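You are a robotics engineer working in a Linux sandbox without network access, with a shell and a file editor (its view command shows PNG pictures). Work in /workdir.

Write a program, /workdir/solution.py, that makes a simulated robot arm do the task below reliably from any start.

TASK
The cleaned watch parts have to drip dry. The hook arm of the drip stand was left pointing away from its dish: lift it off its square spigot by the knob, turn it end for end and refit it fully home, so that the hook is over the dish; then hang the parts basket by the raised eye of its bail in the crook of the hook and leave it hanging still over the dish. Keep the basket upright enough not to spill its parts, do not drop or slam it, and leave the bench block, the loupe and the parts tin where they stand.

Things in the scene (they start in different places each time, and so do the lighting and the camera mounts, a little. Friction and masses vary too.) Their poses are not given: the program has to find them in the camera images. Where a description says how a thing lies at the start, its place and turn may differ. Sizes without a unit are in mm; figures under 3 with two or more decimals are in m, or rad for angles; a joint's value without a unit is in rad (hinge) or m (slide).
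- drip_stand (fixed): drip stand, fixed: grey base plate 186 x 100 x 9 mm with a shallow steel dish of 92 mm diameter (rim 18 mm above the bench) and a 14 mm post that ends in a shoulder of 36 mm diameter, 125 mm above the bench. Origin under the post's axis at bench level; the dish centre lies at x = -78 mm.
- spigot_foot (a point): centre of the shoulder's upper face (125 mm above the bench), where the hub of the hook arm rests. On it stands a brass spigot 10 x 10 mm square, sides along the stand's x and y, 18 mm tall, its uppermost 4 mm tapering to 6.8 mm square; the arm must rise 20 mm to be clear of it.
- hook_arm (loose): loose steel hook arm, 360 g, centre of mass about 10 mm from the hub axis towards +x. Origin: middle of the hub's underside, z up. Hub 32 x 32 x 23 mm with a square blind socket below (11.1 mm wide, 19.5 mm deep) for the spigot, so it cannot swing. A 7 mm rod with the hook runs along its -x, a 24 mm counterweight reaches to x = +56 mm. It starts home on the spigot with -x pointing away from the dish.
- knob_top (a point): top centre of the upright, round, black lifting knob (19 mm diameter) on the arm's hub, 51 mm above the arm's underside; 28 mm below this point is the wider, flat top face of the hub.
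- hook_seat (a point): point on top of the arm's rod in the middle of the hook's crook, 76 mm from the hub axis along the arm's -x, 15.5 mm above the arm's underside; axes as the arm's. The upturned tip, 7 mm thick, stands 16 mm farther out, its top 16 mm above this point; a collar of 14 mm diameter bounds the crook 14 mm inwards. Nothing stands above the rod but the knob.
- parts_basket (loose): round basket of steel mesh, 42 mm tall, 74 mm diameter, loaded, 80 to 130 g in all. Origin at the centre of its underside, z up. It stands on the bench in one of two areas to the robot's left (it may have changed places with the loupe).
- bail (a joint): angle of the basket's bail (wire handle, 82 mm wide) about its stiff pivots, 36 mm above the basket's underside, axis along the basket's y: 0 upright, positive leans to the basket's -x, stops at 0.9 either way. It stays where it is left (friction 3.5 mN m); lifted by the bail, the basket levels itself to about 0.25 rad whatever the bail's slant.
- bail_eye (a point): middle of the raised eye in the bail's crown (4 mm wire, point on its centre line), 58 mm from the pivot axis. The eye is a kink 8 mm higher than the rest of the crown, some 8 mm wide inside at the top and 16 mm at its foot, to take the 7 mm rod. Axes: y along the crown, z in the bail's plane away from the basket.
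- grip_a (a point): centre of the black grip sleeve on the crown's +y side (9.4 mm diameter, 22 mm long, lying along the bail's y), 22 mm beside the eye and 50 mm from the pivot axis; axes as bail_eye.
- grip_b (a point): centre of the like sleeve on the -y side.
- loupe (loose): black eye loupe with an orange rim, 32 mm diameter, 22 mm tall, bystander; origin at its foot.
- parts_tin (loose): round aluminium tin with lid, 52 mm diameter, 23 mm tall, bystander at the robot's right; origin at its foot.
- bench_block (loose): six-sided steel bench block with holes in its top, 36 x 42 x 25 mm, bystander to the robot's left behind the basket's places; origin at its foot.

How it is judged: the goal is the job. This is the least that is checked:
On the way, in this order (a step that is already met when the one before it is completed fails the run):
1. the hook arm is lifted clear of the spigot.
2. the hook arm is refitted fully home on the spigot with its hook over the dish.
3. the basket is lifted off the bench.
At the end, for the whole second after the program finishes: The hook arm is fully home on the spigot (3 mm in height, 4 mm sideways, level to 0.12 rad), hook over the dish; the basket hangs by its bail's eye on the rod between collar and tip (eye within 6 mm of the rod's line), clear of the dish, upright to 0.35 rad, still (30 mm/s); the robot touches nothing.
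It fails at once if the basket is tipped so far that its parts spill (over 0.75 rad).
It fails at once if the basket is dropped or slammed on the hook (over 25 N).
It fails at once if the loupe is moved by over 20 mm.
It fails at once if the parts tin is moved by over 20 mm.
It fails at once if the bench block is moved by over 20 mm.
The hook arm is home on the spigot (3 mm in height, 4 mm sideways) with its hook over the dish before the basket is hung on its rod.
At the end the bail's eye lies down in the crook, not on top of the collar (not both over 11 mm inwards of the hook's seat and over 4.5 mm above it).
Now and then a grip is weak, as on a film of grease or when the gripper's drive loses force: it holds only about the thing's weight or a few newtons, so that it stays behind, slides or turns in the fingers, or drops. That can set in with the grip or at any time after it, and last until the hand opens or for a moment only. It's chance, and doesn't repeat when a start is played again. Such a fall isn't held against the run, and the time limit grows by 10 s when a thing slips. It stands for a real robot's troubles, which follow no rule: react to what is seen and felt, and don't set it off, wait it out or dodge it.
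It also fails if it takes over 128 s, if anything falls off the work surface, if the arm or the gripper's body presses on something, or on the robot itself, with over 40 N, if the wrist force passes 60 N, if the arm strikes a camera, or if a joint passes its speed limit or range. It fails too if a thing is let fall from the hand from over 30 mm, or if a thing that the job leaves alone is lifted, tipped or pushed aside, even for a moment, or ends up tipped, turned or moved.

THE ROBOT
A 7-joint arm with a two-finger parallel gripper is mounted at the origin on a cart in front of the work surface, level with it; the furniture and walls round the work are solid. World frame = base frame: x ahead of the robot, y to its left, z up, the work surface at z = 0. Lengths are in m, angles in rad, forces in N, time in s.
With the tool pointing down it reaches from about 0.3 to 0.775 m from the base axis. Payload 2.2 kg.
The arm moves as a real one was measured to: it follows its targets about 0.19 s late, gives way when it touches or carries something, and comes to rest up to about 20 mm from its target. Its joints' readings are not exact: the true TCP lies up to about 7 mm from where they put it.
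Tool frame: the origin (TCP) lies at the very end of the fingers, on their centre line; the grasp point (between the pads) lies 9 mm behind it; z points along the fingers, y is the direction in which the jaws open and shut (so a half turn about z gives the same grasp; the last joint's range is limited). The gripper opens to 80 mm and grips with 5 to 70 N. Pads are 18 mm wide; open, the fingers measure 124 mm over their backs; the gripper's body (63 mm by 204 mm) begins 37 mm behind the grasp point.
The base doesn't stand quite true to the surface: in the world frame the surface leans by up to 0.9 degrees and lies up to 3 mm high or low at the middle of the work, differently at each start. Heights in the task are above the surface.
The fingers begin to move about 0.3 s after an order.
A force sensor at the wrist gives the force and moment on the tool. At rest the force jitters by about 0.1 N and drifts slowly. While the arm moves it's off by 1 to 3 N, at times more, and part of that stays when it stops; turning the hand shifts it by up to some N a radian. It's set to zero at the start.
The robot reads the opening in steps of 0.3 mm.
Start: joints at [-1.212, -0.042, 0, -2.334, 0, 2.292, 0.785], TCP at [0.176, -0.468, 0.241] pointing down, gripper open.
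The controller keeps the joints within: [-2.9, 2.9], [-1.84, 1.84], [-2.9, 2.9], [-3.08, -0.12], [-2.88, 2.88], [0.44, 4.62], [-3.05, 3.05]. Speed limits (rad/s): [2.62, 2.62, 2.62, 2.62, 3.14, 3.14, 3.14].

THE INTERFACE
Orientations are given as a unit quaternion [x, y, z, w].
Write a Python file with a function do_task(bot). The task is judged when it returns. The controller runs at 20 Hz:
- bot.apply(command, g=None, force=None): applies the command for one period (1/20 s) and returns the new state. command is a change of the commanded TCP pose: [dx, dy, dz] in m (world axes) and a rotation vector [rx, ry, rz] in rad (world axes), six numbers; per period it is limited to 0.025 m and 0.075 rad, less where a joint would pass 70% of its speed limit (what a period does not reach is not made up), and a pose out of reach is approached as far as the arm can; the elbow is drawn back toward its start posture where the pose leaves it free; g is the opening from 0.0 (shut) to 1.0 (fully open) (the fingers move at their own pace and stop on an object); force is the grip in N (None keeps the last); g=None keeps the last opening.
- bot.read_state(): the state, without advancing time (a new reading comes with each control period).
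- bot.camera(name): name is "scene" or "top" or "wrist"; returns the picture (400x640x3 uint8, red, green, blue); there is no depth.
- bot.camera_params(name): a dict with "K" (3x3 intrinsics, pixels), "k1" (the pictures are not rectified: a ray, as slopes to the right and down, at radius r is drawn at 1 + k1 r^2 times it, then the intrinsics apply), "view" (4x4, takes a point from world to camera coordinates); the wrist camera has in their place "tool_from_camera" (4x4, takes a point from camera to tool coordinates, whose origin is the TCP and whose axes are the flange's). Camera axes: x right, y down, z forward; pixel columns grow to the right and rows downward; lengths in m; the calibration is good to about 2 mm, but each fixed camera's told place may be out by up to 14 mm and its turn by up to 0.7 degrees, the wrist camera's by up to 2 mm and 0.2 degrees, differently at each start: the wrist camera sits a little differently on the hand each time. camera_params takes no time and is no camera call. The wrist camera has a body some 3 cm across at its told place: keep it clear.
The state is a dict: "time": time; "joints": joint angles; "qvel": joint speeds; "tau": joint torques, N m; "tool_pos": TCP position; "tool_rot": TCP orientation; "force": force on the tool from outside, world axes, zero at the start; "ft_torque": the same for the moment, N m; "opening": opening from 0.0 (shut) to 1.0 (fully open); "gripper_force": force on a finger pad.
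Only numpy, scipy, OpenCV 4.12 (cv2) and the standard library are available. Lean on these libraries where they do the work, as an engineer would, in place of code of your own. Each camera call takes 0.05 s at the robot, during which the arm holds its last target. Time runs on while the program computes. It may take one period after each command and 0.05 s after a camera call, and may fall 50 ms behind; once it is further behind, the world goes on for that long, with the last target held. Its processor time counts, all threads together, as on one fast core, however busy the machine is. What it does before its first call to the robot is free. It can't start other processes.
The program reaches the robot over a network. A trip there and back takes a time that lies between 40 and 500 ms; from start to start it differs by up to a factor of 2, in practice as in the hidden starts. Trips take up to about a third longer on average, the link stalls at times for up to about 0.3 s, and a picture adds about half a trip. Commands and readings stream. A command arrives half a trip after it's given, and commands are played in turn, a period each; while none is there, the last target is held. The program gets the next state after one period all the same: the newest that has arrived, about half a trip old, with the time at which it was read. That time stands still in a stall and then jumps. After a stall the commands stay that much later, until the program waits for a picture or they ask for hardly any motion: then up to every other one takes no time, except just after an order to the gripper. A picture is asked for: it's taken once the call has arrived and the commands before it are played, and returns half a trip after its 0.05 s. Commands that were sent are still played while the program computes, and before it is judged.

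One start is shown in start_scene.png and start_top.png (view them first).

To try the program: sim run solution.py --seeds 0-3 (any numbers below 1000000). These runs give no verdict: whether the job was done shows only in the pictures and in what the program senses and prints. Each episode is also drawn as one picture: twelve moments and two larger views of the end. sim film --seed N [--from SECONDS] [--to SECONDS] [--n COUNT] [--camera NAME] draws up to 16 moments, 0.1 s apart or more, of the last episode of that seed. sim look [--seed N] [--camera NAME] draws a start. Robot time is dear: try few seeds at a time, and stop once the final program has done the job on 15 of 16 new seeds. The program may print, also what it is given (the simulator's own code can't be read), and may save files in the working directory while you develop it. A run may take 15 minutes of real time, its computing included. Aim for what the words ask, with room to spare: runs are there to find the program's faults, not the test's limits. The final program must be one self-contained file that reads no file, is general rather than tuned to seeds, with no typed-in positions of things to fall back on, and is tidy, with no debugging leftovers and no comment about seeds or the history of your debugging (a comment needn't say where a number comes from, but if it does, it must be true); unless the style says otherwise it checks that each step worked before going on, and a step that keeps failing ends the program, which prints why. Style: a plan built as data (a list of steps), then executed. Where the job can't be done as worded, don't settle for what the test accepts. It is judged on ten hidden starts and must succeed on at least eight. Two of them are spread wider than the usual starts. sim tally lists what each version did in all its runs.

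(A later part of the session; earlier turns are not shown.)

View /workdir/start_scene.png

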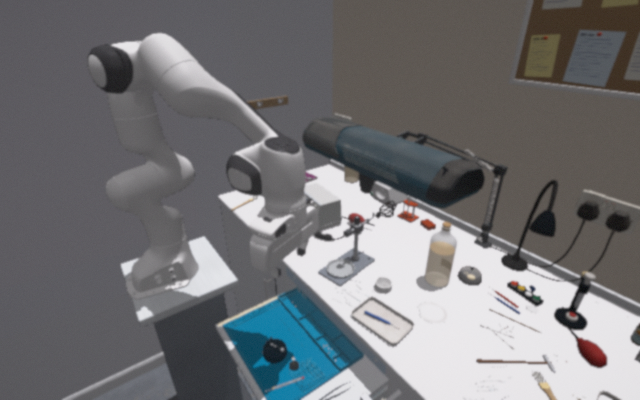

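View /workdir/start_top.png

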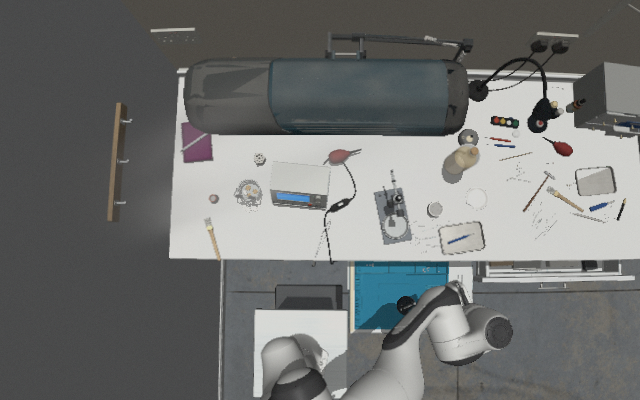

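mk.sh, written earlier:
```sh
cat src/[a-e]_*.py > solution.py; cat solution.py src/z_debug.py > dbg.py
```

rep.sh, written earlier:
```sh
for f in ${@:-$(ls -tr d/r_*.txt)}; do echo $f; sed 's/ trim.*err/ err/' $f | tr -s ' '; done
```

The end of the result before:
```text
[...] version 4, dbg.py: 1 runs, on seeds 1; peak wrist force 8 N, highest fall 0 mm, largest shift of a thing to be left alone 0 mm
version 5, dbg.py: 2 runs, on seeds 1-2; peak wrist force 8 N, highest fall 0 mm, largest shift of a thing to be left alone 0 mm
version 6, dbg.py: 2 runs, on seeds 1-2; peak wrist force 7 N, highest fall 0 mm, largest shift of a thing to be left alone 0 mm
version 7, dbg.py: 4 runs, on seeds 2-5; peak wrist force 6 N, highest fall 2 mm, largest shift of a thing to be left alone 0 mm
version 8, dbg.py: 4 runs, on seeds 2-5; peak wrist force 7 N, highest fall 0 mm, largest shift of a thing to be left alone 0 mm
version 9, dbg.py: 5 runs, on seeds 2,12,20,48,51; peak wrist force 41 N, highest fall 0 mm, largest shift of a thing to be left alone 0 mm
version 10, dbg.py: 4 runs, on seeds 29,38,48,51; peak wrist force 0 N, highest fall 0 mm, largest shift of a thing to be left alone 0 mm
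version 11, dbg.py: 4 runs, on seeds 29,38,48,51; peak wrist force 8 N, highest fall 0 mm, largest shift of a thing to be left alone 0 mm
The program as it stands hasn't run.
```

```bash
cd /workdir; sh mk.sh; rm -f d/r_*; sim run dbg.py --seeds 100-105 | cut -c1-220
```

```text
seed 100: ran (75.47 s, 2.99 s of it while the program computed)
  peaks (forces smoothed over 0.04 s; joint_speed as a share of its limit): {'wrist_N': 7.45, 'joint_speed': 0.4}
  printed:
    id 48130
    Done: the hook arm is turned and the basket hangs over the dish.
       v17 73.8 [0.7  0.91 0.86 0.9 ] basket [ 435.61 -276.49   52.02] yaw -0.36 tilt 0.07 slant 0.06 eye/tool [23.78 -4.07 28.49] droop 0.01 EYE [ 2.48 -0.98 -0.58]
seed 101: ran (80.23 s, 3.5 s of it while the program computed)
  peaks (forces smoothed over 0.04 s; joint_speed as a share of its limit): {'wrist_N': 5.0, 'joint_speed': 0.35}
  printed:
    id 38999
    Done: the hook arm is turned and the basket hangs over the dish.
       v22 78.6 [0.9  0.92 0.9  0.93] basket [ 450.93 -370.59   50.73] yaw 0.03 tilt 0.04 slant -0.01 eye/tool [22.28 -1.04 29.07] droop -0.04 EYE [-0.2   1.61 -0.63]
seed 102: ran (68.51 s, 4.28 s of it while the program computed)
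  peaks (forces smoothed over 0.04 s; joint_speed as a share of its limit): {'wrist_N': 5.92, 'joint_speed': 0.35}
  printed:
    id 34173
    Done: the hook arm is turned and the basket hangs over the dish.
       v16 66.8 [0.72 0.85 0.85 0.86] basket [ 455.04 -290.43   45.77] yaw -0.18 tilt 0.03 slant 0.02 eye/tool [21.29 -3.15 27.42] droop -0.03 EYE [ 1.59  1.5  -0.67]
seed 103: ran (79.93 s, 3.2 s of it while the program computed)
  peaks (forces smoothed over 0.04 s; joint_speed as a share of its limit): {'wrist_N': 5.0, 'joint_speed': 0.34}
  printed:
    id 55106
    Done: the hook arm is turned and the basket hangs over the dish.
       v19 78.2 [0.84 0.91 0.86 0.92] basket [ 487.86 -335.67   48.17] yaw 0.24 tilt 0.04 slant -0.02 eye/tool [25.48 -0.86 28.11] droop -0.04 EYE [ 1.04  1.58 -0.39]
seed 104: ran (79.5 s, 3.1 s of it while the program computed)
  peaks (forces smoothed over 0.04 s; joint_speed as a share of its limit): {'wrist_N': 6.31, 'joint_speed': 0.39}
  printed:
    id 96698
    Done: the hook arm is turned and the basket hangs over the dish.
       v19 77.8 [0.72 0.89 0.88 0.85] basket [ 422.32 -340.65   50.33] yaw -0.31 tilt 0.04 slant -0.01 eye/tool [20.89 -3.67 27.13] droop -0.03 EYE [ 2.18  1.37 -0.49]
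seed 105: ran (77.52 s, 4.38 s of it while the program computed)
  peaks (forces smoothed over 0.04 s; joint_speed as a share of its limit): {'wrist_N': 5.88, 'joint_speed': 0.34}
  printed:
    id 55007
    Done: the hook arm is turned and the basket hangs over the dish.
       v19 75.9 [0.89 0.95 0.87 0.92] basket [ 469.07 -362.73   55.24] yaw -0.03 tilt 0.07 slant -0.06 eye/tool [25.85 -1.37 28.14] droop -0.04 EYE [ 1.01  1.79 -0.42]
seed 100 drawn, picture: /workdir/pics/film_35_100.png
seed 101 drawn, picture: /workdir/pics/film_35_101.png
seed 102 drawn, picture: /workdir/pics/film_35_102.png
seed 103 drawn, picture: /workdir/pics/film_35_103.png
seed 104 drawn, picture: /workdir/pics/film_35_104.png
seed 105 drawn, picture: /workdir/pics/film_35_105.png
6 run
```

View /workdir/pics/film_35_100.png

```bash
cd /workdir; sh rep.sh d/r_48130.txt d/r_34173.txt| cut -c1-190
```

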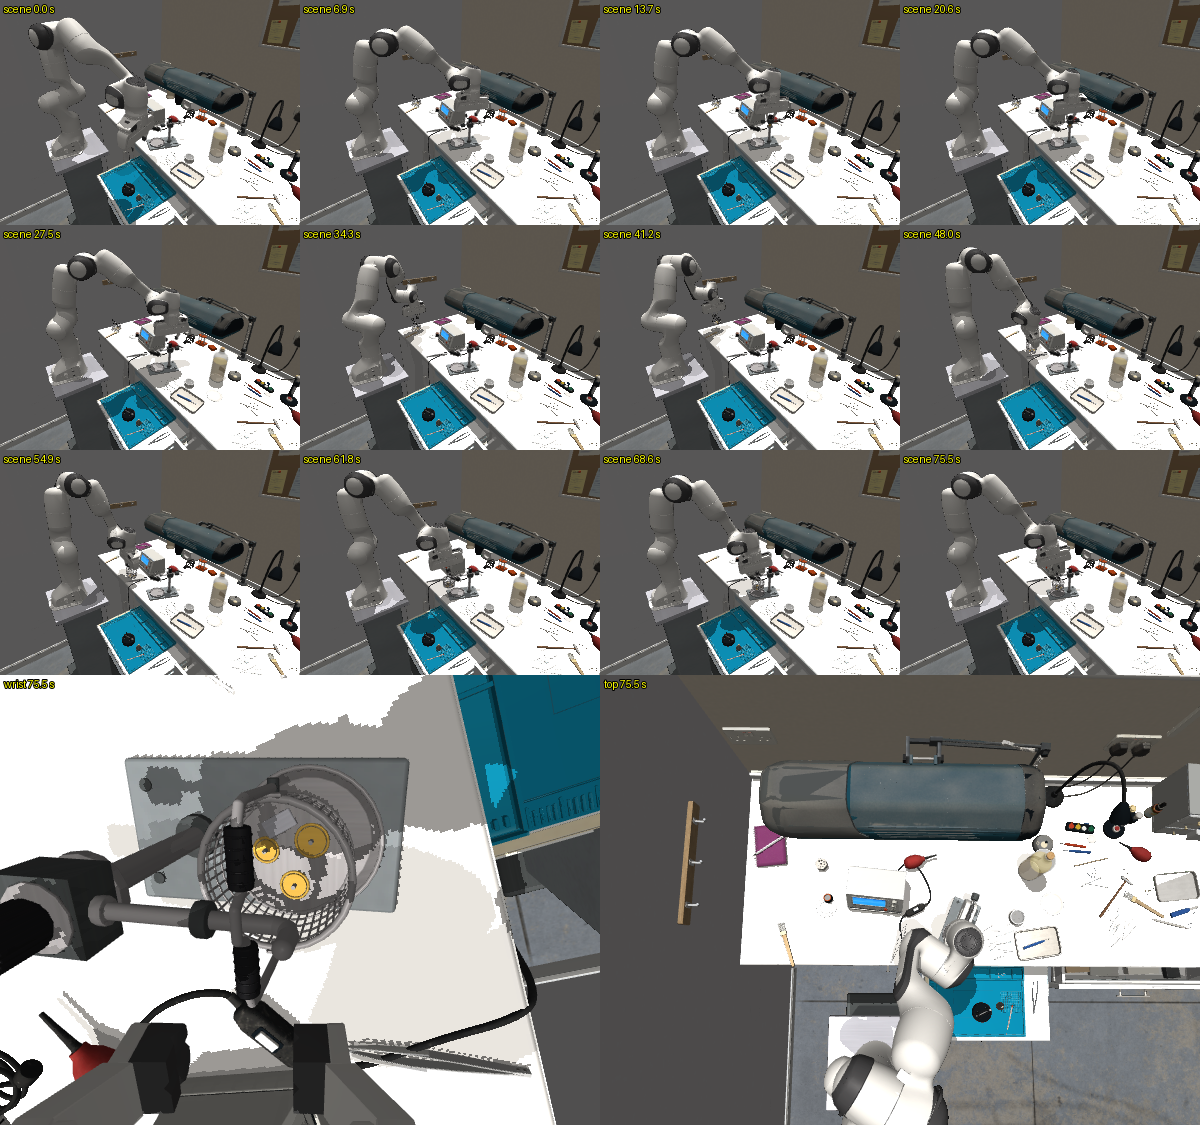

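```text
d/r_48130.txt
0.0 survey the bench | F [0. 0. 0.] gap 80.1 gf 0 err [0. 0. 0.] d7
0.5 find the stand | F [0. 0. 0.] gap 80.1 gf 0 err [ 0. 0. -0.] d7
 v1 3.6 [0.89 0.96] arm [ 0. -0. -0.] yaw 3.142 tilt 0.000 held [-14.07 -34.31 119.98] stand [ 499.3 -306.36 2.39] -0.37
3.6 grip the knob | F [0.07 0.27 0.42] gap 50.0 gf 0 err [ 1.44 -0.23 3.01] d10
 v2 7.2 [0.89 0.92] arm [-0.17 -0.9 1.03] yaw 3.140 tilt 0.012 held [-2.1 2.71 67.48] stand [ 498.94 -307.59 1.39] -0.37
10.3 lift the arm off the spigot | F [-0.99 0.36 -0.7 ] gap 17.7 gf 60 err [0. 0. 0.01] d10
 v3 12.9 [0.93 0.92] arm [ 0.21 -0.03 25.37] yaw 3.141 tilt 0.016 held [-2.86 -0.03 28.59] stand [ 499.85 -305.53 1.64] -0.37
12.9 turn the arm | F [-0.73 0.17 -3.3 ] gap 17.7 gf 60 err [-0.08 -0.24 1.7 ] d9
17.8 seat the arm | F [ 0.42 1.17 -2.93] gap 17.7 gf 60 err [0.12 1.54 1.32] d9
 v4 18.7 [0.92 0.93] arm [-0.56 3.15 21.44] yaw 0.002 tilt 0.011 held [-2.89 -0.24 28.65] stand [ 501.02 -305.59 2.49] -0.37
 v5 21.4 [0.85 0.93] arm [ 0.44 0.97 19.38] yaw 0.003 tilt 0.006 held [-2.91 -0.24 28.68] stand [ 501.66 -304.59 3.06] -0.37
 v6 24.5 [0.9 0.94] arm [0.38 0.1 0.12] yaw 0.004 tilt 0.009 held [-3.16 -0.31 28.62] stand [ 500.8 -305.93 2.65] -0.37
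24.5 release the knob | F [-0.66 1.64 1.14] gap 17.7 gf 60 err [ 0.06 0.99 -7.66] d9
27.1 check the arm | F [0.48 1.67 0.7 ] gap 50.0 gf 0 err [-3.78 2.52 0.52] d9
 v7 27.8 [0.89 0.95] arm [ 0.94 1.34 -0.85] yaw 0.006 tilt 0.015 held [-1.97 -7.09 75.75] stand [ 500.93 -306.45 3.42] -0.37
27.8 find the basket | F [0.41 1.67 0.56] gap 50.0 gf 0 err [-3.53 2.5 0.21] d9
 v8 31.9 [0.9 0.95] basket [481.43 394.72 3.26] yaw 0.00 tilt 0.02 slant -0.48 eye/tool [ 49.53 -15.75 109.35] droop -0.01
31.9 grip a sleeve | F [-0.14 2.12 0.35] gap 32.0 gf 0 err [-1.53 2.21 -0.1 ] d9
 v9 35.6 [0.85 0.87] basket [480.21 395.05 3.77] yaw -3.14 tilt 0.03 slant 0.46 eye/tool [22.57 -8.64 19.33] droop -0.01
38.9 stand the basket in the open | F [-0.05 1.55 0.42] gap 8.0 gf 60 err [-1.76 -0.56 -0.83] d9
45.9 raise the bail | F [ 0.48 0.97 -1.2 ] gap 8.0 gf 60 err [ 2.79 -0.56 -4.14] d9
48.2 regrip for hanging | F [ 0.46 0.62 -0.97] gap 8.0 gf 60 err [ 4.9 0.89 -2.63] d9
 v10 52.5 [0.82 0.89] basket [406.42 0.99 2.25] yaw 1.60 tilt 0.02 slant 0.00 eye/tool [ 17.75 -3.82 -15.62] droop -0.01
55.4 lift the basket | F [0.31 0.71 0.16] gap 8.0 gf 60 err [ 0.33 -0.08 -0.59] d9
 v11 57.9 [0.87 0.9 ] basket [411.37 1.18 59.49] yaw 1.60 tilt 0.03 slant -0.02 eye/tool [ 22.61 -1.14 -15.69] droop 0.00
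57.9 bring the basket to the hook | F [ 0.31 0.78 -0.34] gap 8.0 gf 60 err [-4.36 0.47 1.39] d9
61.1 thread the bail | F [-1.02 -0.18 -0.75] gap 8.0 gf 60 err [ 6.65 -5.63 -2.12] d9
 v12 62.5 [0.74 0.94 0.85 0.84] basket [ 382.7 -259.03 81. ] yaw -0.37 tilt 0.04 slant -0.03 eye/tool [ 22.75 -1.11 -15.81] droop 0.01 EYE [-48.11 -2.69 28.17]
64.7 lower the basket | F [-0.97 0.19 -1.09] gap 8.0 gf 60 err [ 3.27 -2.25 -3.12] d9
 v13 66.0 [0.75 0.92 0.84 0.88] basket [ 430.45 -274.3 65.69] yaw -0.37 tilt 0.05 slant -0.04 eye/tool [ 22.82 -1.08 -15.9 ] droop 0.00 EYE [ 1.36 -0.43 13.5 ]
 v14 68.5 [0.74 0.91 0.83 0.87] basket [ 431.7 -275.73 51.85] yaw -0.37 tilt 0.03 slant -0.03 eye/tool [ 22.7 -1.15 -15.85] droop -0.00 EYE [ 2.89 -0.79 -0.83]
68.5 release the basket | F [-0.5 0.18 -0.15] gap 8.0 gf 60 err [-2.07 1.01 -1.22] d9
71.3 check the basket | F [-0.88 0.21 0.39] gap 32.0 gf 0 err [-4.35 1.97 3.81] d9
 v15 72.2 [0.86 0.93 0.85 0.93] basket [ 432.78 -275.92 51.95] yaw -0.36 tilt 0.00 slant -0.01 eye/tool [23.47 -3.99 28.46] droop -0.00 EYE [ 2.43 -0.83 -0.55]
 v16 73.0 [0.67 0.93 0.85 0.89] basket [ 435.85 -276.73 52.17] yaw -0.36 tilt 0.08 slant 0.08 eye/tool [23.83 -4.11 28.4 ] droop 0.01 EYE [ 2.46 -1.02 -0.47]
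 v17 73.8 [0.7 0.91 0.86 0.9 ] basket [ 435.61 -276.49 52.02] yaw -0.36 tilt 0.07 slant 0.06 eye/tool [23.78 -4.07 28.49] droop 0.01 EYE [ 2.48 -0.98 -0.58]
d/r_34173.txt
0.0 survey the bench | F [0. 0. 0.] gap 80.1 gf 0 err [0. 0. 0.] d7
0.4 find the stand | F [0. 0. 0.] gap 80.1 gf 0 err [ 0. 0. -0.] d7
 v1 3.5 [0.91 0.94] arm [-0. 0. -0.] yaw 3.142 tilt 0.000 held [ 20.05 -17.49 125.8 ] stand [ 528.55 -299.68 -3.96] -0.18
3.5 grip the knob | F [ 0.45 0.26 -0.05] gap 50.0 gf 0 err [1.32 0.47 3.41] d8
 v2 7.0 [0.86 0.96] arm [-0.19 -0.6 1.18] yaw 3.141 tilt 0.013 held [-2.07 2.92 66.6 ] stand [ 527.54 -301.21 -4.36] -0.18
9.9 lift the arm off the spigot | F [-2.37 1.42 1.94] gap 17.7 gf 60 err [0.01 0. 0.01] d8
 v3 12.4 [0.9 0.91] arm [-0.81 1.95 26.34] yaw -3.138 tilt 0.015 held [-4.11 -0.02 28.92] stand [ 528.17 -300.53 -4.31] -0.18
12.4 turn the arm | F [ 0.24 -0.03 -3.67] gap 17.7 gf 60 err [ 1.09 -0.6 0.89] d8
18.1 seat the arm | F [ 0.13 -0.1 -3.52] gap 17.7 gf 60 err [-1.1 0.09 -0.1 ] d8
 v4 18.8 [0.84 0.94] arm [-0.87 0.26 21.7 ] yaw 0.000 tilt 0.016 held [-3.98 -0.23 28.94] stand [ 529.26 -297.68 -3.62] -0.18
 v5 22.1 [0.83 0.94] arm [ 0.88 -0.65 0.01] yaw -0.004 tilt 0.008 held [-4.31 -0.29 28.86] stand [ 529.83 -296.25 -2.96] -0.18
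22.1 release the knob | F [-0.65 1.05 2.67] gap 17.7 gf 60 err [-0.68 -0.63 -8.62] d8
24.7 check the arm | F [ 0.14 -0.03 0.3 ] gap 50.0 gf 0 err [-2.55 2.79 1.91] d8
 v6 25.3 [0.89 0.94] arm [ 1.51 0.87 -1.48] yaw -0.002 tilt 0.017 held [-2.51 -3.99 74.35] stand [ 530.23 -296.4 -1.82] -0.18
25.3 find the basket | F [ 0.04 -0.08 0.31] gap 50.0 gf 0 err [-2.31 2.78 1.88] d8
 v7 28.8 [0.87 0.93] basket [529.3 200.13 1.31] yaw 0.18 tilt 0.02 slant -0.40 eye/tool [ -5.26 -22.82 108.45] droop -0.06
28.8 grip a sleeve | F [-0.05 0.98 -0.13] gap 32.0 gf 0 err [1.48 1.72 0.24] d8
 v8 31.4 [0.78 0.89] basket [528.59 200.58 1.37] yaw 0.18 tilt 0.01 slant -0.39 eye/tool [23.78 -4.34 19.63] droop -0.01
34.6 stand the basket in the open | F [ 0.13 0.09 -0.02] gap 8.0 gf 60 err [-1.99 -0.34 0.42] d8
41.6 raise the bail | F [-0.07 -0.16 -0.92] gap 8.0 gf 60 err [ 2.48 -1.09 -4.22] d8
43.6 regrip for hanging | F [-0.19 -0.05 -1.13] gap 8.0 gf 60 err [ 3.24 1.79 -0.91] d8
 v9 47.2 [0.8 0.89] basket [408.61 0.18 -1.52] yaw 1.60 tilt 0.02 slant 0.04 eye/tool [ 18.79 -3.42 -15.54] droop -0.02
49.7 lift the basket | F [-0.19 -0.19 -0.07] gap 8.0 gf 60 err [ 0.19 -0.46 -0.06] d8
 v10 52.0 [0.77 0.92] basket [414.16 -1.33 56.69] yaw 1.61 tilt 0.04 slant 0.00 eye/tool [ 22.61 -1.39 -16.33] droop 0.00
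52.0 bring the basket to the hook | F [-0.35 -0.12 -0.56] gap 8.0 gf 60 err [-4.81 0.82 1.27] d8
55.1 thread the bail | F [-0.1 -0.22 -1.05] gap 8.0 gf 60 err [ 5.41 -4.71 -1.59] d8
 v11 56.4 [0.71 0.91 0.86 0.84] basket [ 407.03 -273.73 74.21] yaw -0.18 tilt 0.01 slant 0.02 eye/tool [ 22.68 -1.36 -16.36] droop 0.00 EYE [-48.69 1.51 27.74]
58.5 lower the basket | F [-0.28 0.21 -1.28] gap 8.0 gf 60 err [1.17 0.63 0.3 ] d8
 v12 59.5 [0.61 0.83 0.81 0.83] basket [ 455.59 -285.87 59.53] yaw -0.18 tilt 0.02 slant 0.02 eye/tool [ 22.61 -1.45 -16.06] droop -0.01 EYE [ 1.38 1.42 13.51]
 v13 62.0 [0.55 0.89 0.82 0.82] basket [ 456.42 -287.97 45.44] yaw -0.18 tilt 0.02 slant 0.00 eye/tool [ 22.63 -1.31 -16.37] droop -0.00 EYE [ 1.46 1.75 -0.6 ]
62.0 release the basket | F [-0.54 0.5 -0.25] gap 8.0 gf 60 err [-1.25 1.73 -0.59] d8
64.7 check the basket | F [-0.07 0.01 0.03] gap 32.0 gf 0 err [-4.82 1.43 3.95] d8
 v14 65.5 [0.75 0.85 0.83 0.85] basket [ 454.39 -290.49 45.92] yaw -0.17 tilt 0.04 slant 0.03 eye/tool [20.64 -2.72 27.22] droop -0.03 EYE [ 1.53 1.48 -0.62]
 v15 66.2 [0.74 0.88 0.84 0.87] basket [ 454.6 -290.75 45.76] yaw -0.18 tilt 0.03 slant 0.03 eye/tool [21.26 -3.11 27.44] droop -0.03 EYE [ 1.55 1.54 -0.68]
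 v16 66.8 [0.72 0.85 0.85 0.86] basket [ 455.04 -290.43 45.77] yaw -0.18 tilt 0.03 slant 0.02 eye/tool [21.29 -3.15 27.42] droop -0.03 EYE [ 1.59 1.5 -0.67]
```

```bash
cd /workdir; rm -f d/r_*; cp dbg.py flt.py; cat >> flt.py <<E
FAULT={48130:('turn the arm',1.5,5,3),38999:('stand the basket',3.5,5,6),34173:('bring the basket',1.5,0.3,1),55106:('thread',2,10,1),55007:('stand the basket',3,10,1)}
E
sim run flt.py --seeds 100,101,102,103,105 | cut -c1-200
```

```text
seed 100: ran (28.3 s, 4.67 s of it while the program computed)
  peaks (forces smoothed over 0.04 s; joint_speed as a share of its limit): {'wrist_N': 7.26, 'joint_speed': 0.4}
  printed:
    id 48130
    FAULT 16.4583
    21.1 s, seat the arm: the hook arm is not to be seen on or over the spigot
    22.7 s, seat the arm: the hook arm is not to be seen on or over the spigot
    24.3 s, seat the arm: the hook arm is not to be seen on or over the spigot
    25.9 s, seat the arm: the hook arm is not to be seen on or over the spigot
    Giving up: 'seat the arm' failed 4 times.
    !!! the hook arm is not to be seen on or over the spigot
seed 101: ran (98.92 s, 5.01 s of it while the program computed)
  peaks (forces smoothed over 0.04 s; joint_speed as a share of its limit): {'wrist_N': 6.8, 'joint_speed': 0.35}
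  printed:
    id 38999
    FAULT 40.525
    49.8 s, regrip for hanging: the basket was lost from sight
    53.9 s, find the basket: the basket was not found standing on the bench
    Done: the hook arm is turned and the basket hangs over the dish.
       v23 97.3 [0.9  0.92 0.91 0.9 ] basket [ 451.67 -370.51   50.54] yaw 0.03 tilt 0.04 slant 0.01 eye/tool [25.43 -1.64 30.16] droop -0.04 EYE [ 0.07  1.2  -0.87]
seed 102: ran (68.83 s, 4.22 s of it while the program computed)
  peaks (forces smoothed over 0.04 s; joint_speed as a share of its limit): {'wrist_N': 5.35, 'joint_speed': 0.35}
  printed:
    id 34173
    FAULT 53.875
    Done: the hook arm is turned and the basket hangs over the dish.
       v16 67.2 [0.8  0.86 0.86 0.87] basket [ 454.06 -288.31   46.07] yaw -0.17 tilt 0.05 slant -0.04 eye/tool [21.18 -3.   27.09] droop -0.03 EYE [ 1.71  1.32 -0.44]
seed 103: ran (85.65 s, 4.18 s of it while the program computed)
  peaks (forces smoothed over 0.04 s; joint_speed as a share of its limit): {'wrist_N': 5.02, 'joint_speed': 0.34}
  printed:
    id 55106
    FAULT 69.8083
    Done: the hook arm is turned and the basket hangs over the dish.
       v20 84.0 [0.85 0.94 0.85 0.92] basket [ 485.58 -337.17   48.53] yaw 0.24 tilt 0.07 slant -0.05 eye/tool [22.07 -1.42 27.89] droop -0.06 EYE [-0.31  2.15  0.02]
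seed 105: ran (76.45 s, 4.35 s of it while the program computed)
  peaks (forces smoothed over 0.04 s; joint_speed as a share of its limit): {'wrist_N': 5.01, 'joint_speed': 0.34}
  printed:
    id 55007
    FAULT 42.2167
    Done: the hook arm is turned and the basket hangs over the dish.
       v18 74.8 [0.84 0.96 0.89 0.92] basket [ 469.74 -362.26   54.94] yaw -0.03 tilt 0.04 slant -0.00 eye/tool [22.85 -1.44 29.24] droop -0.04 EYE [ 0.21  1.74 -0.5 ]
seed 100 drawn, picture: /workdir/pics/film_40_100.png
seed 101 drawn, picture: /workdir/pics/film_40_101.png
seed 102 drawn, picture: /workdir/pics/film_40_102.png
seed 103 drawn, picture: /workdir/pics/film_40_103.png
seed 105 drawn, picture: /workdir/pics/film_40_105.png
5 run
```

```bash
cd /workdir; sh rep.sh d/r_48130.txt | cut -c1-170|sed -n '7,14p'; for k in 38999 34173 55106 55007; do sh rep.sh d/r_$k.txt | sed -n '/stand the b/,/release the b/p' | cut -c1-175;echo; done; sim film --seed 100 --from 16 --to 22 --n 8 --camera wrist; sim film --seed 101 --from 40 --to 55 --n 12 --camera wrist
```

```text
10.3 lift the arm off the spigot | F [-1. 0.37 -0.65] gap 17.7 gf 60 err [0. 0. 0.01] d10
 v3 12.9 [0.94 0.89] arm [ 0.1 -0.63 22.3 ] yaw -3.142 tilt 0.006 held [-2.31 -0.01 31.61] stand [ 499.85 -305.51 1.64] -0.37
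 v4 14.9 [0.95 0.84] arm [ 0.13 -1.46 26.17] yaw 3.141 tilt 0.005 held [-2.27 -0.01 31.58] stand [ 500.14 -305.15 1.76] -0.37
14.9 turn the arm | F [-1.1 0.33 -3.56] gap 17.7 gf 60 err [0.03 0.19 1.43] d9
20.2 seat the arm | F [0.59 0.91 0.94] gap 20.7 gf 0 err [-1.23 3.31 -4.47] d9
 v5 21.1 [0.93 0.26] arm [-4.81 1.18 20.79] yaw 2.457 tilt 0.143 held [-3.77 -4.27 36.59] stand [ 500.84 -305.79 2.24] -0.37
!!! the hook arm is not to be seen on or over the spigot
21.1 seat the arm | F [0.25 1.1 0.28] gap 20.7 gf 0 err [ 0.59 -0.07 -1.27] d9
37.0 stand the basket in the open | F [ 0.36 -1.94 0.1 ] gap 8.0 gf 60 err [-1.75 -0.65 -0.43] d8
44.2 raise the bail | F [-0.73 -1.16 -0.14] gap 14.1 gf 0 err [-0.4 0.3 -4.18] d8
46.3 regrip for hanging | F [-0.93 -0.88 -0.1 ] gap 7.7 gf 0 err [ 2.1 2. -2.73] d8
 v10 49.8 [0.09 0.22] basket [424.33 -39.39 -1.71] yaw 1.67 tilt 0.04 slant -0.53 eye/tool [ 41.87 66.29 -18.29] droop 0.08
!!! the basket was lost from sight
49.8 find the basket | F [-1.11 -1.29 -0.16] gap 32.0 gf 0 err [-0.41 0.25 -0.22] d8
 v11 52.9 [0.18 0.31] basket [433.33 -43.62 -0.58] yaw 1.74 tilt 0.02 slant -0.53 eye/tool [ 25.66 76.11 114.04] droop 0.11
!!! the basket was not found standing on the bench
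53.9 find the basket | F [-1. -0.9 0.15] gap 32.0 gf 0 err [-1.2 -2.21 1.94] d8
 v13 56.0 [0.82 0.97] basket [411.74 111.76 -0.96] yaw 2.65 tilt 0.01 slant 0.39 eye/tool [-20.79 -10.32 111.44] droop -0.32
56.0 grip a sleeve | F [-0.92 -0.41 -0. ] gap 32.0 gf 0 err [ 1.31 1.39 -0.48] d8
 v14 59.9 [0.85 0.98] basket [411.84 111.2 -2.49] yaw 2.65 tilt 0.02 slant 0.36 eye/tool [22.72 -3.94 21.43] droop -0.01
63.4 stand the basket in the open | F [-0.41 -1.57 0.07] gap 8.0 gf 60 err [-1.89 -0.57 -0.08] d8
69.3 raise the bail | F [-1.22 -0.74 -0.84] gap 8.0 gf 60 err [ 0.42 -0.21 -0.78] d8
71.3 regrip for hanging | F [-0.99 -0.85 -0.98] gap 8.0 gf 60 err [ 3.14 1.22 -0.11] d8
 v15 74.8 [0.86 0.92] basket [405.93 1.12 -1.88] yaw 1.60 tilt 0.03 slant 0.03 eye/tool [ 15.42 -4.35 -12.83] droop -0.03
77.4 lift the basket | F [-0.88 -0.81 0.25] gap 8.0 gf 60 err [ 0.4 -0.65 -0.47] d8
 v16 79.7 [0.88 0.95] basket [411.39 0.64 58.05] yaw 1.61 tilt 0.04 slant 0.00 eye/tool [ 22.83 -0.87 -15.88] droop 0.00
79.7 bring the basket to the hook | F [-0.84 -0.8 -0.69] gap 8.0 gf 60 err [-4.49 0.46 1.57] d8
83.0 thread the bail | F [-0.14 -0.34 -0.84] gap 8.0 gf 60 err [ 4.8 -2.63 -0.16] d8
 v17 84.4 [0.87 0.95 0.94 0.9 ] basket [ 402.01 -367.06 79.58] yaw 0.02 tilt 0.01 slant -0.01 eye/tool [ 22.87 -0.84 -15.9 ] droop 0.00 EYE [-47.19 0.34 28.93]
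86.5 lower the basket | F [-0.06 0.18 -0.86] gap 8.0 gf 60 err [ 2.29 0.56 -0.67] d8
 v18 87.8 [0.81 0.93 0.89 0.93] basket [ 448.9 -369.02 64.69] yaw 0.02 tilt 0.05 slant -0.04 eye/tool [ 22.95 -0.82 -16.05] droop -0.00 EYE [ 0. -3.93 13.45]
 v19 89.7 [0.86 0.96 0.9 0.93] basket [ 449.24 -366.46 64.83] yaw 0.03 tilt 0.02 slant -0.03 eye/tool [ 22.93 -0.82 -15.95] droop 0.00 EYE [-0.37 -1.56 13.66]
 v20 92.2 [0.83 0.89 0.71 0.88] basket [ 450.58 -367.3 50.59] yaw 0.03 tilt 0.01 slant -0.01 eye/tool [ 22.79 -0.8 -15.81] droop -0.00 EYE [-0.65 -0.27 -0.72]
92.2 release the basket | F [-0.11 0.22 -0.41] gap 8.0 gf 60 err [-0.36 1.51 -1.09] d8

34.9 stand the basket in the open | F [ 0.07 -0.05 -0.11] gap 8.0 gf 60 err [-1.96 -0.13 0.16] d8
41.8 raise the bail | F [-0.01 -0.34 -0.92] gap 8.0 gf 60 err [ 2.93 -1.57 -3.88] d8
43.8 regrip for hanging | F [-0.46 -0.12 -0.97] gap 8.0 gf 60 err [ 3.06 2.15 -0.44] d8
 v9 47.4 [0.82 0.92] basket [409.46 -0.59 -1.27] yaw 1.60 tilt 0.02 slant 0.02 eye/tool [ 19.98 -1.79 -15.46] droop -0.02
49.9 lift the basket | F [-0.1 -0.08 -0.37] gap 8.0 gf 60 err [-0.38 0.1 0.08] d8
 v10 52.3 [0.86 0.91] basket [414.9 -0.49 56.37] yaw 1.61 tilt 0.03 slant 0.01 eye/tool [ 21.94 -1.34 -16.01] droop 0.00
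52.3 bring the basket to the hook | F [-0.22 -0.12 -0.65] gap 8.0 gf 60 err [-5.32 1.2 1.68] d8
55.4 thread the bail | F [-0.58 -0.08 -1. ] gap 9.1 gf 5 err [ 5.01 -4.16 -1.22] d8
 v11 56.7 [0.66 0.89 0.9 0.8 ] basket [ 404.76 -274.72 74.18] yaw -0.18 tilt 0.05 slant -0.04 eye/tool [ 22.07 -1.28 -15.92] droop 0.01 EYE [-48.2 0.16 27.77]
58.8 lower the basket | F [-0.67 0.01 -1.37] gap 9.1 gf 5 err [ 1.68 -2.23 -1.55] d8
 v12 59.8 [0.61 0.83 0.82 0.84] basket [ 455.13 -283.92 59.25] yaw -0.17 tilt 0.00 slant 0.02 eye/tool [ 22.05 -1.39 -15.65] droop 0.00 EYE [ 1.63 0.82 13.23]
 v13 62.3 [0.61 0.88 0.8 0.83] basket [ 455.11 -285.38 45.59] yaw -0.17 tilt 0.05 slant -0.07 eye/tool [ 22.03 -1.23 -15.87] droop 0.01 EYE [ 1.87 1.55 -0.51]
62.3 release the basket | F [-0.15 -0.04 0.1 ] gap 9.1 gf 5 err [-1.73 0.97 -0.82] d8

45.0 stand the basket in the open | F [-0.97 0.6 -0.55] gap 8.0 gf 60 err [-1.94 -0.14 -0.86] d11
52.1 raise the bail | F [-0.23 1. -1.64] gap 8.0 gf 60 err [ 1.24 -0.22 -3.42] d11
54.2 regrip for hanging | F [-0.03 0.82 -1.13] gap 8.0 gf 60 err [ 2.88 2.52 -1.01] d11
 v11 58.2 [0.91 0.93] basket [409.6 -1.03 -1.81] yaw 1.60 tilt 0.02 slant 0.00 eye/tool [ 19.41 -1.08 -14.78] droop -0.02
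60.9 lift the basket | F [-0.09 0.92 -0.39] gap 8.0 gf 60 err [ 0.18 -0.66 -0.39] d11
 v12 63.6 [0.85 0.94] basket [415.54 -2.72 57.21] yaw 1.61 tilt 0.03 slant -0.02 eye/tool [ 22.65 -0.04 -16.21] droop 0.00
63.6 bring the basket to the hook | F [-0.22 0.89 -1.21] gap 8.0 gf 60 err [-5.02 1.48 1.38] d11
66.8 thread the bail | F [ 0.14 -0.25 -1.44] gap 8.0 gf 60 err [ 6.13 -4.51 -1.9 ] d11
 v13 68.4 [0.78 0.89 0.86 0.91] basket [ 439.95 -342.31 77.94] yaw 0.24 tilt 0.01 slant -0.00 eye/tool [ 22.7 0.02 -16.19] droop 0.00 EYE [-44.84 0.35 29.47]
70.7 lower the basket | F [ 0.31 0.24 -1.32] gap 9.1 gf 5 err [ 1.68 -0.48 -0.87] d11
 v14 72.0 [0.84 0.86 0.85 0.93] basket [ 482.84 -332.67 61.86] yaw 0.24 tilt 0.05 slant -0.04 eye/tool [ 22.76 0. -15.79] droop 0.01 EYE [-0.46 -2.86 13.29]
 v15 74.4 [0.79 0.87 0.84 0.9 ] basket [ 482.55 -331.22 62.44] yaw 0.24 tilt 0.06 slant -0.05 eye/tool [ 22.75 0.01 -15.82] droop 0.01 EYE [-0.59 -1.07 13.94]
 v16 77.3 [0.8 0.86 0.6 0.86] basket [ 485.52 -331.34 48.37] yaw 0.24 tilt 0.01 slant -0.02 eye/tool [ 22.75 0. -15.84] droop 0.01 EYE [-0.08 1.14 -0.08]
77.3 release the basket | F [ 0.24 0.18 -0.51] gap 9.1 gf 4 err [-0.4 0.53 -1.43] d11

39.2 stand the basket in the open | F [-0.43 -1.95 0.2 ] gap 8.0 gf 60 err [-1.57 -0.62 -0.33] d7
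46.4 raise the bail | F [-0.65 -0.78 -0.98] gap 9.1 gf 4 err [ 0.36 0.77 -2.86] d7
48.7 regrip for hanging | F [-1.22 -0.94 -1.04] gap 9.1 gf 4 err [ 3.96 3.61 -1.89] d7
 v10 52.9 [0.89 0.9 ] basket [409.85 -1.93 5.24] yaw 1.56 tilt 0.01 slant 0.03 eye/tool [ 21.64 -0.68 -14.81] droop -0.01
55.2 lift the basket | F [-0.71 -0.69 -0.31] gap 8.0 gf 60 err [ 0.36 -0.33 -0.54] d7
 v11 57.5 [0.86 0.92] basket [415.41 -3.28 62.22] yaw 1.57 tilt 0.02 slant 0.03 eye/tool [ 22.93 0.87 -15.65] droop 0.00
57.5 bring the basket to the hook | F [-0.87 -0.72 -0.83] gap 8.0 gf 60 err [-4.66 1.11 1.2 ] d7
60.9 thread the bail | F [ 0.28 -0.54 -1.75] gap 8.0 gf 60 err [ 5.48 -3.37 -0.4 ] d7
 v12 62.2 [0.82 0.93 0.87 0.86] basket [ 425.8 -354.1 85.17] yaw -0.02 tilt 0.00 slant 0.01 eye/tool [ 23.07 0.88 -15.75] droop 0.00 EYE [-43.86 1.85 29.31]
64.2 lower the basket | F [ 0.2 0.29 -1.14] gap 8.0 gf 60 err [ 0.98 1.18 -0.43] d8
 v13 65.2 [0.89 0.93 0.87 0.91] basket [ 471.53 -358.15 68.9 ] yaw -0.02 tilt 0.01 slant 0.01 eye/tool [ 23.08 0.92 -15.86] droop 0.00 EYE [ 0.7 -2.32 13.63]
 v14 67.4 [0.9 0.93 0.86 0.91] basket [ 470.63 -357.41 69.05] yaw -0.02 tilt 0.01 slant 0.01 eye/tool [ 23.08 0.91 -15.88] droop 0.00 EYE [ 0.17 -1.17 13.81]
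 v15 70.0 [0.83 0.89 0.85 0.83] basket [ 471.28 -358.02 54.78] yaw -0.02 tilt 0.02 slant 0.01 eye/tool [ 23.08 0.94 -15.93] droop -0.00 EYE [ 0.33 1.51 -0.76]
70.0 release the basket | F [ 0.51 -0.35 -0.37] gap 8.0 gf 60 err [-0.65 1.17 -1.01] d8

picture: /workdir/pics/part_3_100.png
picture: /workdir/pics/part_4_101.png
```

View /workdir/pics/part_3_100.png

```bash
cd /workdir; python3 -c "
exec(open('dev.py').read())
ticks(48130,10,18.5,4)" | cut -c1-75,150-260
```

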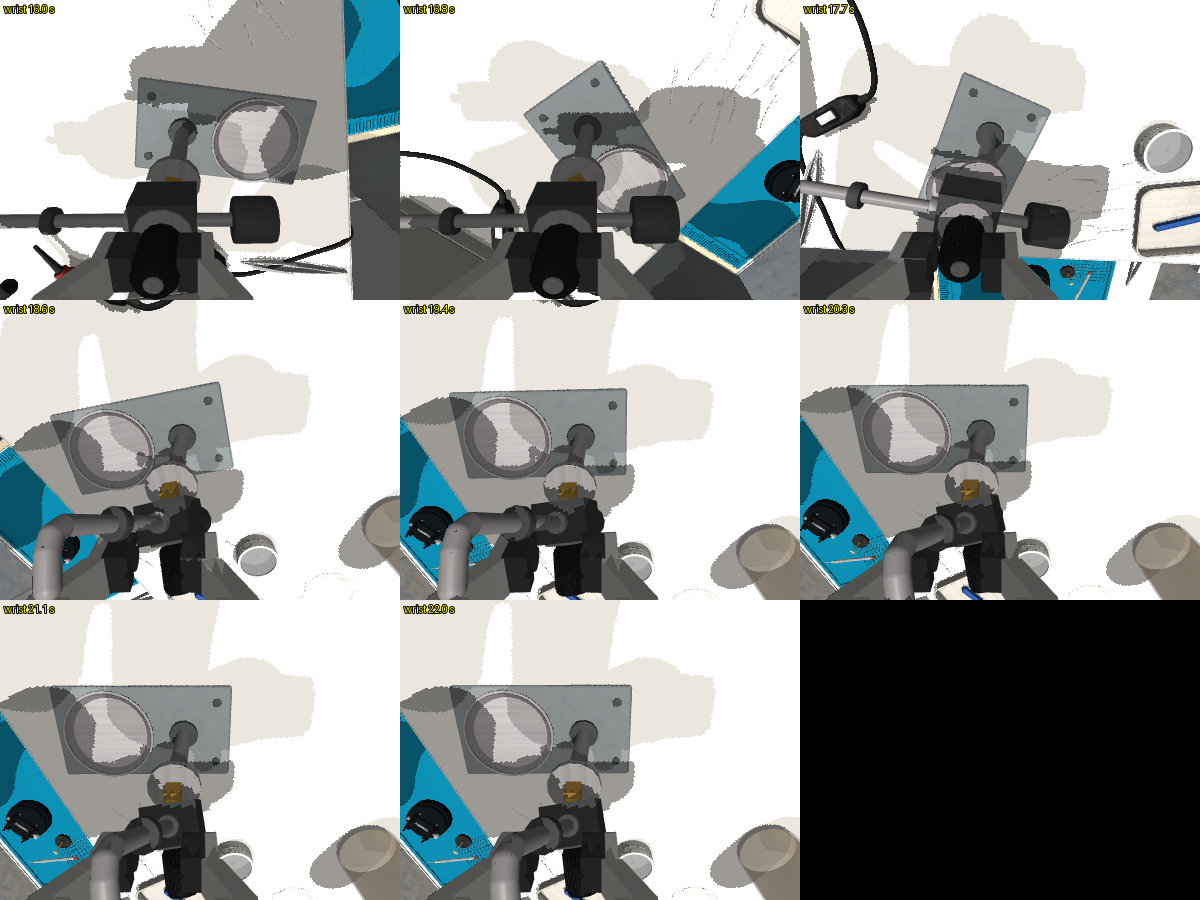

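```text
10.03 [ 500. -305.  157.] err [ 0.5 -0.5 -1.1  0.7  4.5 -2.7] trim [  1.   0.9  0.3 -1.1] 17.7 60
10.22 [ 500. -305.  156.] err [-0.   0.  -0.  -0.2  0.1  0.1] trim [  1.   1.   0.4 -0.5] 17.7 60
10.43 [ 500. -305.  156.] err [-0.  -0.  -0.2 -0.7  0.5  0.3] trim [  1.   1.1  0.4 -0.1] 17.7 60
10.62 [ 500. -305.  163.] err [-0.1 -0.1 -6.9 -1.2  0.8  0.4] trim [  1.   1.   0.5  0.2] 17.7 60
10.82 [ 500. -305.  174.] err [ -0.1  -0.3 -17.8  -2.    1.2   0.7] trim [ ] F [-0.9  0.4  0.2] 18.2 27
10.98 [ 500. -305.  182.] err [ -0.   -1.3 -25.1   6.2   7.2  -6.9] trim [ ] F [-2.8  0.9 -1.6] 18.2 26
11.22 [ 500. -305.  182.] err [  0.2  -0.3 -19.8   6.    9.4  -3.3] trim [ ] F [-0.9  0.9 -3.9] 17.7 60
11.42 [ 500. -305.  182.] err [  0.9   1.1 -12.4  -0.1   5.6   3.7] trim [ ] F [-3.  -0.6 -3.6] 17.7 60
11.62 [ 500. -305.  182.] err [ 1.3 -2.7 -3.9  3.6  8.3 -6. ] trim [  1.   0.4 -0.4 -3.3] 17.7 60
11.80 [ 500. -305.  182.] err [ 1.1  0.1 -1.2  1.7  6.5 -0.1] trim [  1.   1.1  1.  -3.4] 17.7 60
12.02 [ 500. -305.  182.] err [ 0.3  0.3 -1.5 -1.6  5.3  3.3] trim [  1.   2.2  2.  -3.9] 17.7 60
12.22 [ 500. -305.  182.] err [ 0.3 -1.1 -2.   4.3 10.  -3.7] trim [  1.   0.7 -0.3 -3.5] 17.7 60
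13.10 [ 500. -305.  183.] err [ 0.1  0.2 -2.4  0.4  6.2  0.3] trim [  1.   0.7  0.1 -3.4] 17.7 60
13.32 [ 500. -305.  186.] err [ 0.   0.2 -5.4  0.4  6.2  0.3] trim [  1.   0.5  0.2 -3.4] 17.7 60
13.52 [ 500. -305.  186.] err [ 0.1  0.3 -5.3 -1.9  4.6  2.9] trim [  1.   0.1 -0.2 -3.4] 17.7 60
13.69 [ 500. -305.  186.] err [-0.4  1.4 -4.1 -0.6  5.1  2.2] trim [  1.   0.8  0.4 -3.1] 17.7 60
13.90 [ 500. -305.  186.] err [-0.2  0.4 -2.  -3.4  3.6  3.6] trim [  1.   2.   1.6 -3.8] 17.7 60
14.09 [ 500. -305.  186.] err [ 0.2 -0.9 -1.7  3.   8.5 -3.5] trim [  1.   1.3 -0.1 -3.5] 17.7 60
14.28 [ 500. -305.  186.] err [-0.2  0.5 -1.4 -1.4  5.2  1.7] trim [  1.   0.8  0.4 -3.7] 17.7 60
15.17 [ 500. -305.  186.] err [-0.  -0.2 -1.4 -0.5  6.2 -8.8] trim [  1.   0.8 -0.1 -3.4] 17.7 60
15.33 [ 501. -305.  186.] err [  -0.1   -0.4   -1.3   -1.9    6.3 -103. ] t  2.21] F [-0.6  0.1 -3.4] 17.7 60
15.57 [ 501. -304.  186.] err [  -0.2   -0.7   -1.2   -4.9    6.3 -302.3] t  2.21] F [-0.6  0.1 -3.4] 17.7 60
15.78 [ 501. -304.  186.] err [  -0.3   -1.1   -1.    -8.2    5.8 -512.8] t  2.2 ] F [-0.5 -0.2 -3.8] 17.7 60
15.98 [ 501. -304.  185.] err [   0.    -0.8   -0.8  -10.4    5.7 -625.8] t  2.09] F [-0.6 -0.3 -3.7] 17.7 60
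16.18 [ 501. -303.  185.] err [   0.6    0.    -0.6   -8.     4.8 -660.5] t  1.91] F [-0.2  0.5 -3.6] 17.7 60
16.38 [ 501. -303.  185.] err [   0.4   -0.5   -0.3   -3.8    2.9 -656.1] t  1.68] F [-0.3 -0.1 -3.5] 17.7 60
16.57 [ 501. -302.  185.] err [   0.5   -0.7   -0.    -0.     0.1 -666.4] t  1.47] F [ 0.4  0.1 -3.4] 17.7 60
16.76 [ 501. -302.  185.] err [   0.8   -0.4    0.4    3.9   -3.2 -685.3] t  1.27] F [ 0.2 -0.5 -3.9] 17.7 60
16.97 [ 502. -302.  184.] err [   1.1   -0.2    0.8    9.2   -7.  -676.9] t  1.04] F [ 0.2 -0.  -3. ] 18.8 5
17.18 [ 502. -301.  184.] err [   1.4   -0.1    1.3   14.   -10.6 -668.4] t  0.82] F [ 0.2  0.3 -3.4] 18.8 5
17.34 [ 502. -301.  184.] err [   1.7   -0.4    2.6   16.3  -14.6 -705.2] t  0.64] F [0.4 0.2 0.2] 20.7 0
17.57 [ 502. -300.  184.] err [   1.9   -0.5    3.3   19.4  -17.  -677.8] t  0.39] F [1.1 0.4 0.7] 20.7 0
17.77 [ 502. -300.  184.] err [   2.1   -0.5    3.8   22.3  -17.6 -668.7] t  0.17] F [0.7 1.3 1.2] 20.7 0
17.98 [ 502. -300.  183.] err [   2.3   -0.5    4.3   25.   -17.  -666.4] t -0.04] F [0.3 0.9 1. ] 20.7 0
18.17 [ 502. -299.  183.] err [   2.5   -0.5    4.7   26.4  -15.3 -615.4] t -0.25] F [ 0.9  1.1 -0.1] 20.7 0
18.37 [ 502. -299.  183.] err [   2.9   -0.     5.    25.5  -13.5 -438.9] t -0.46] F [ 0.5  0.7 -0.4] 20.7 0
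```

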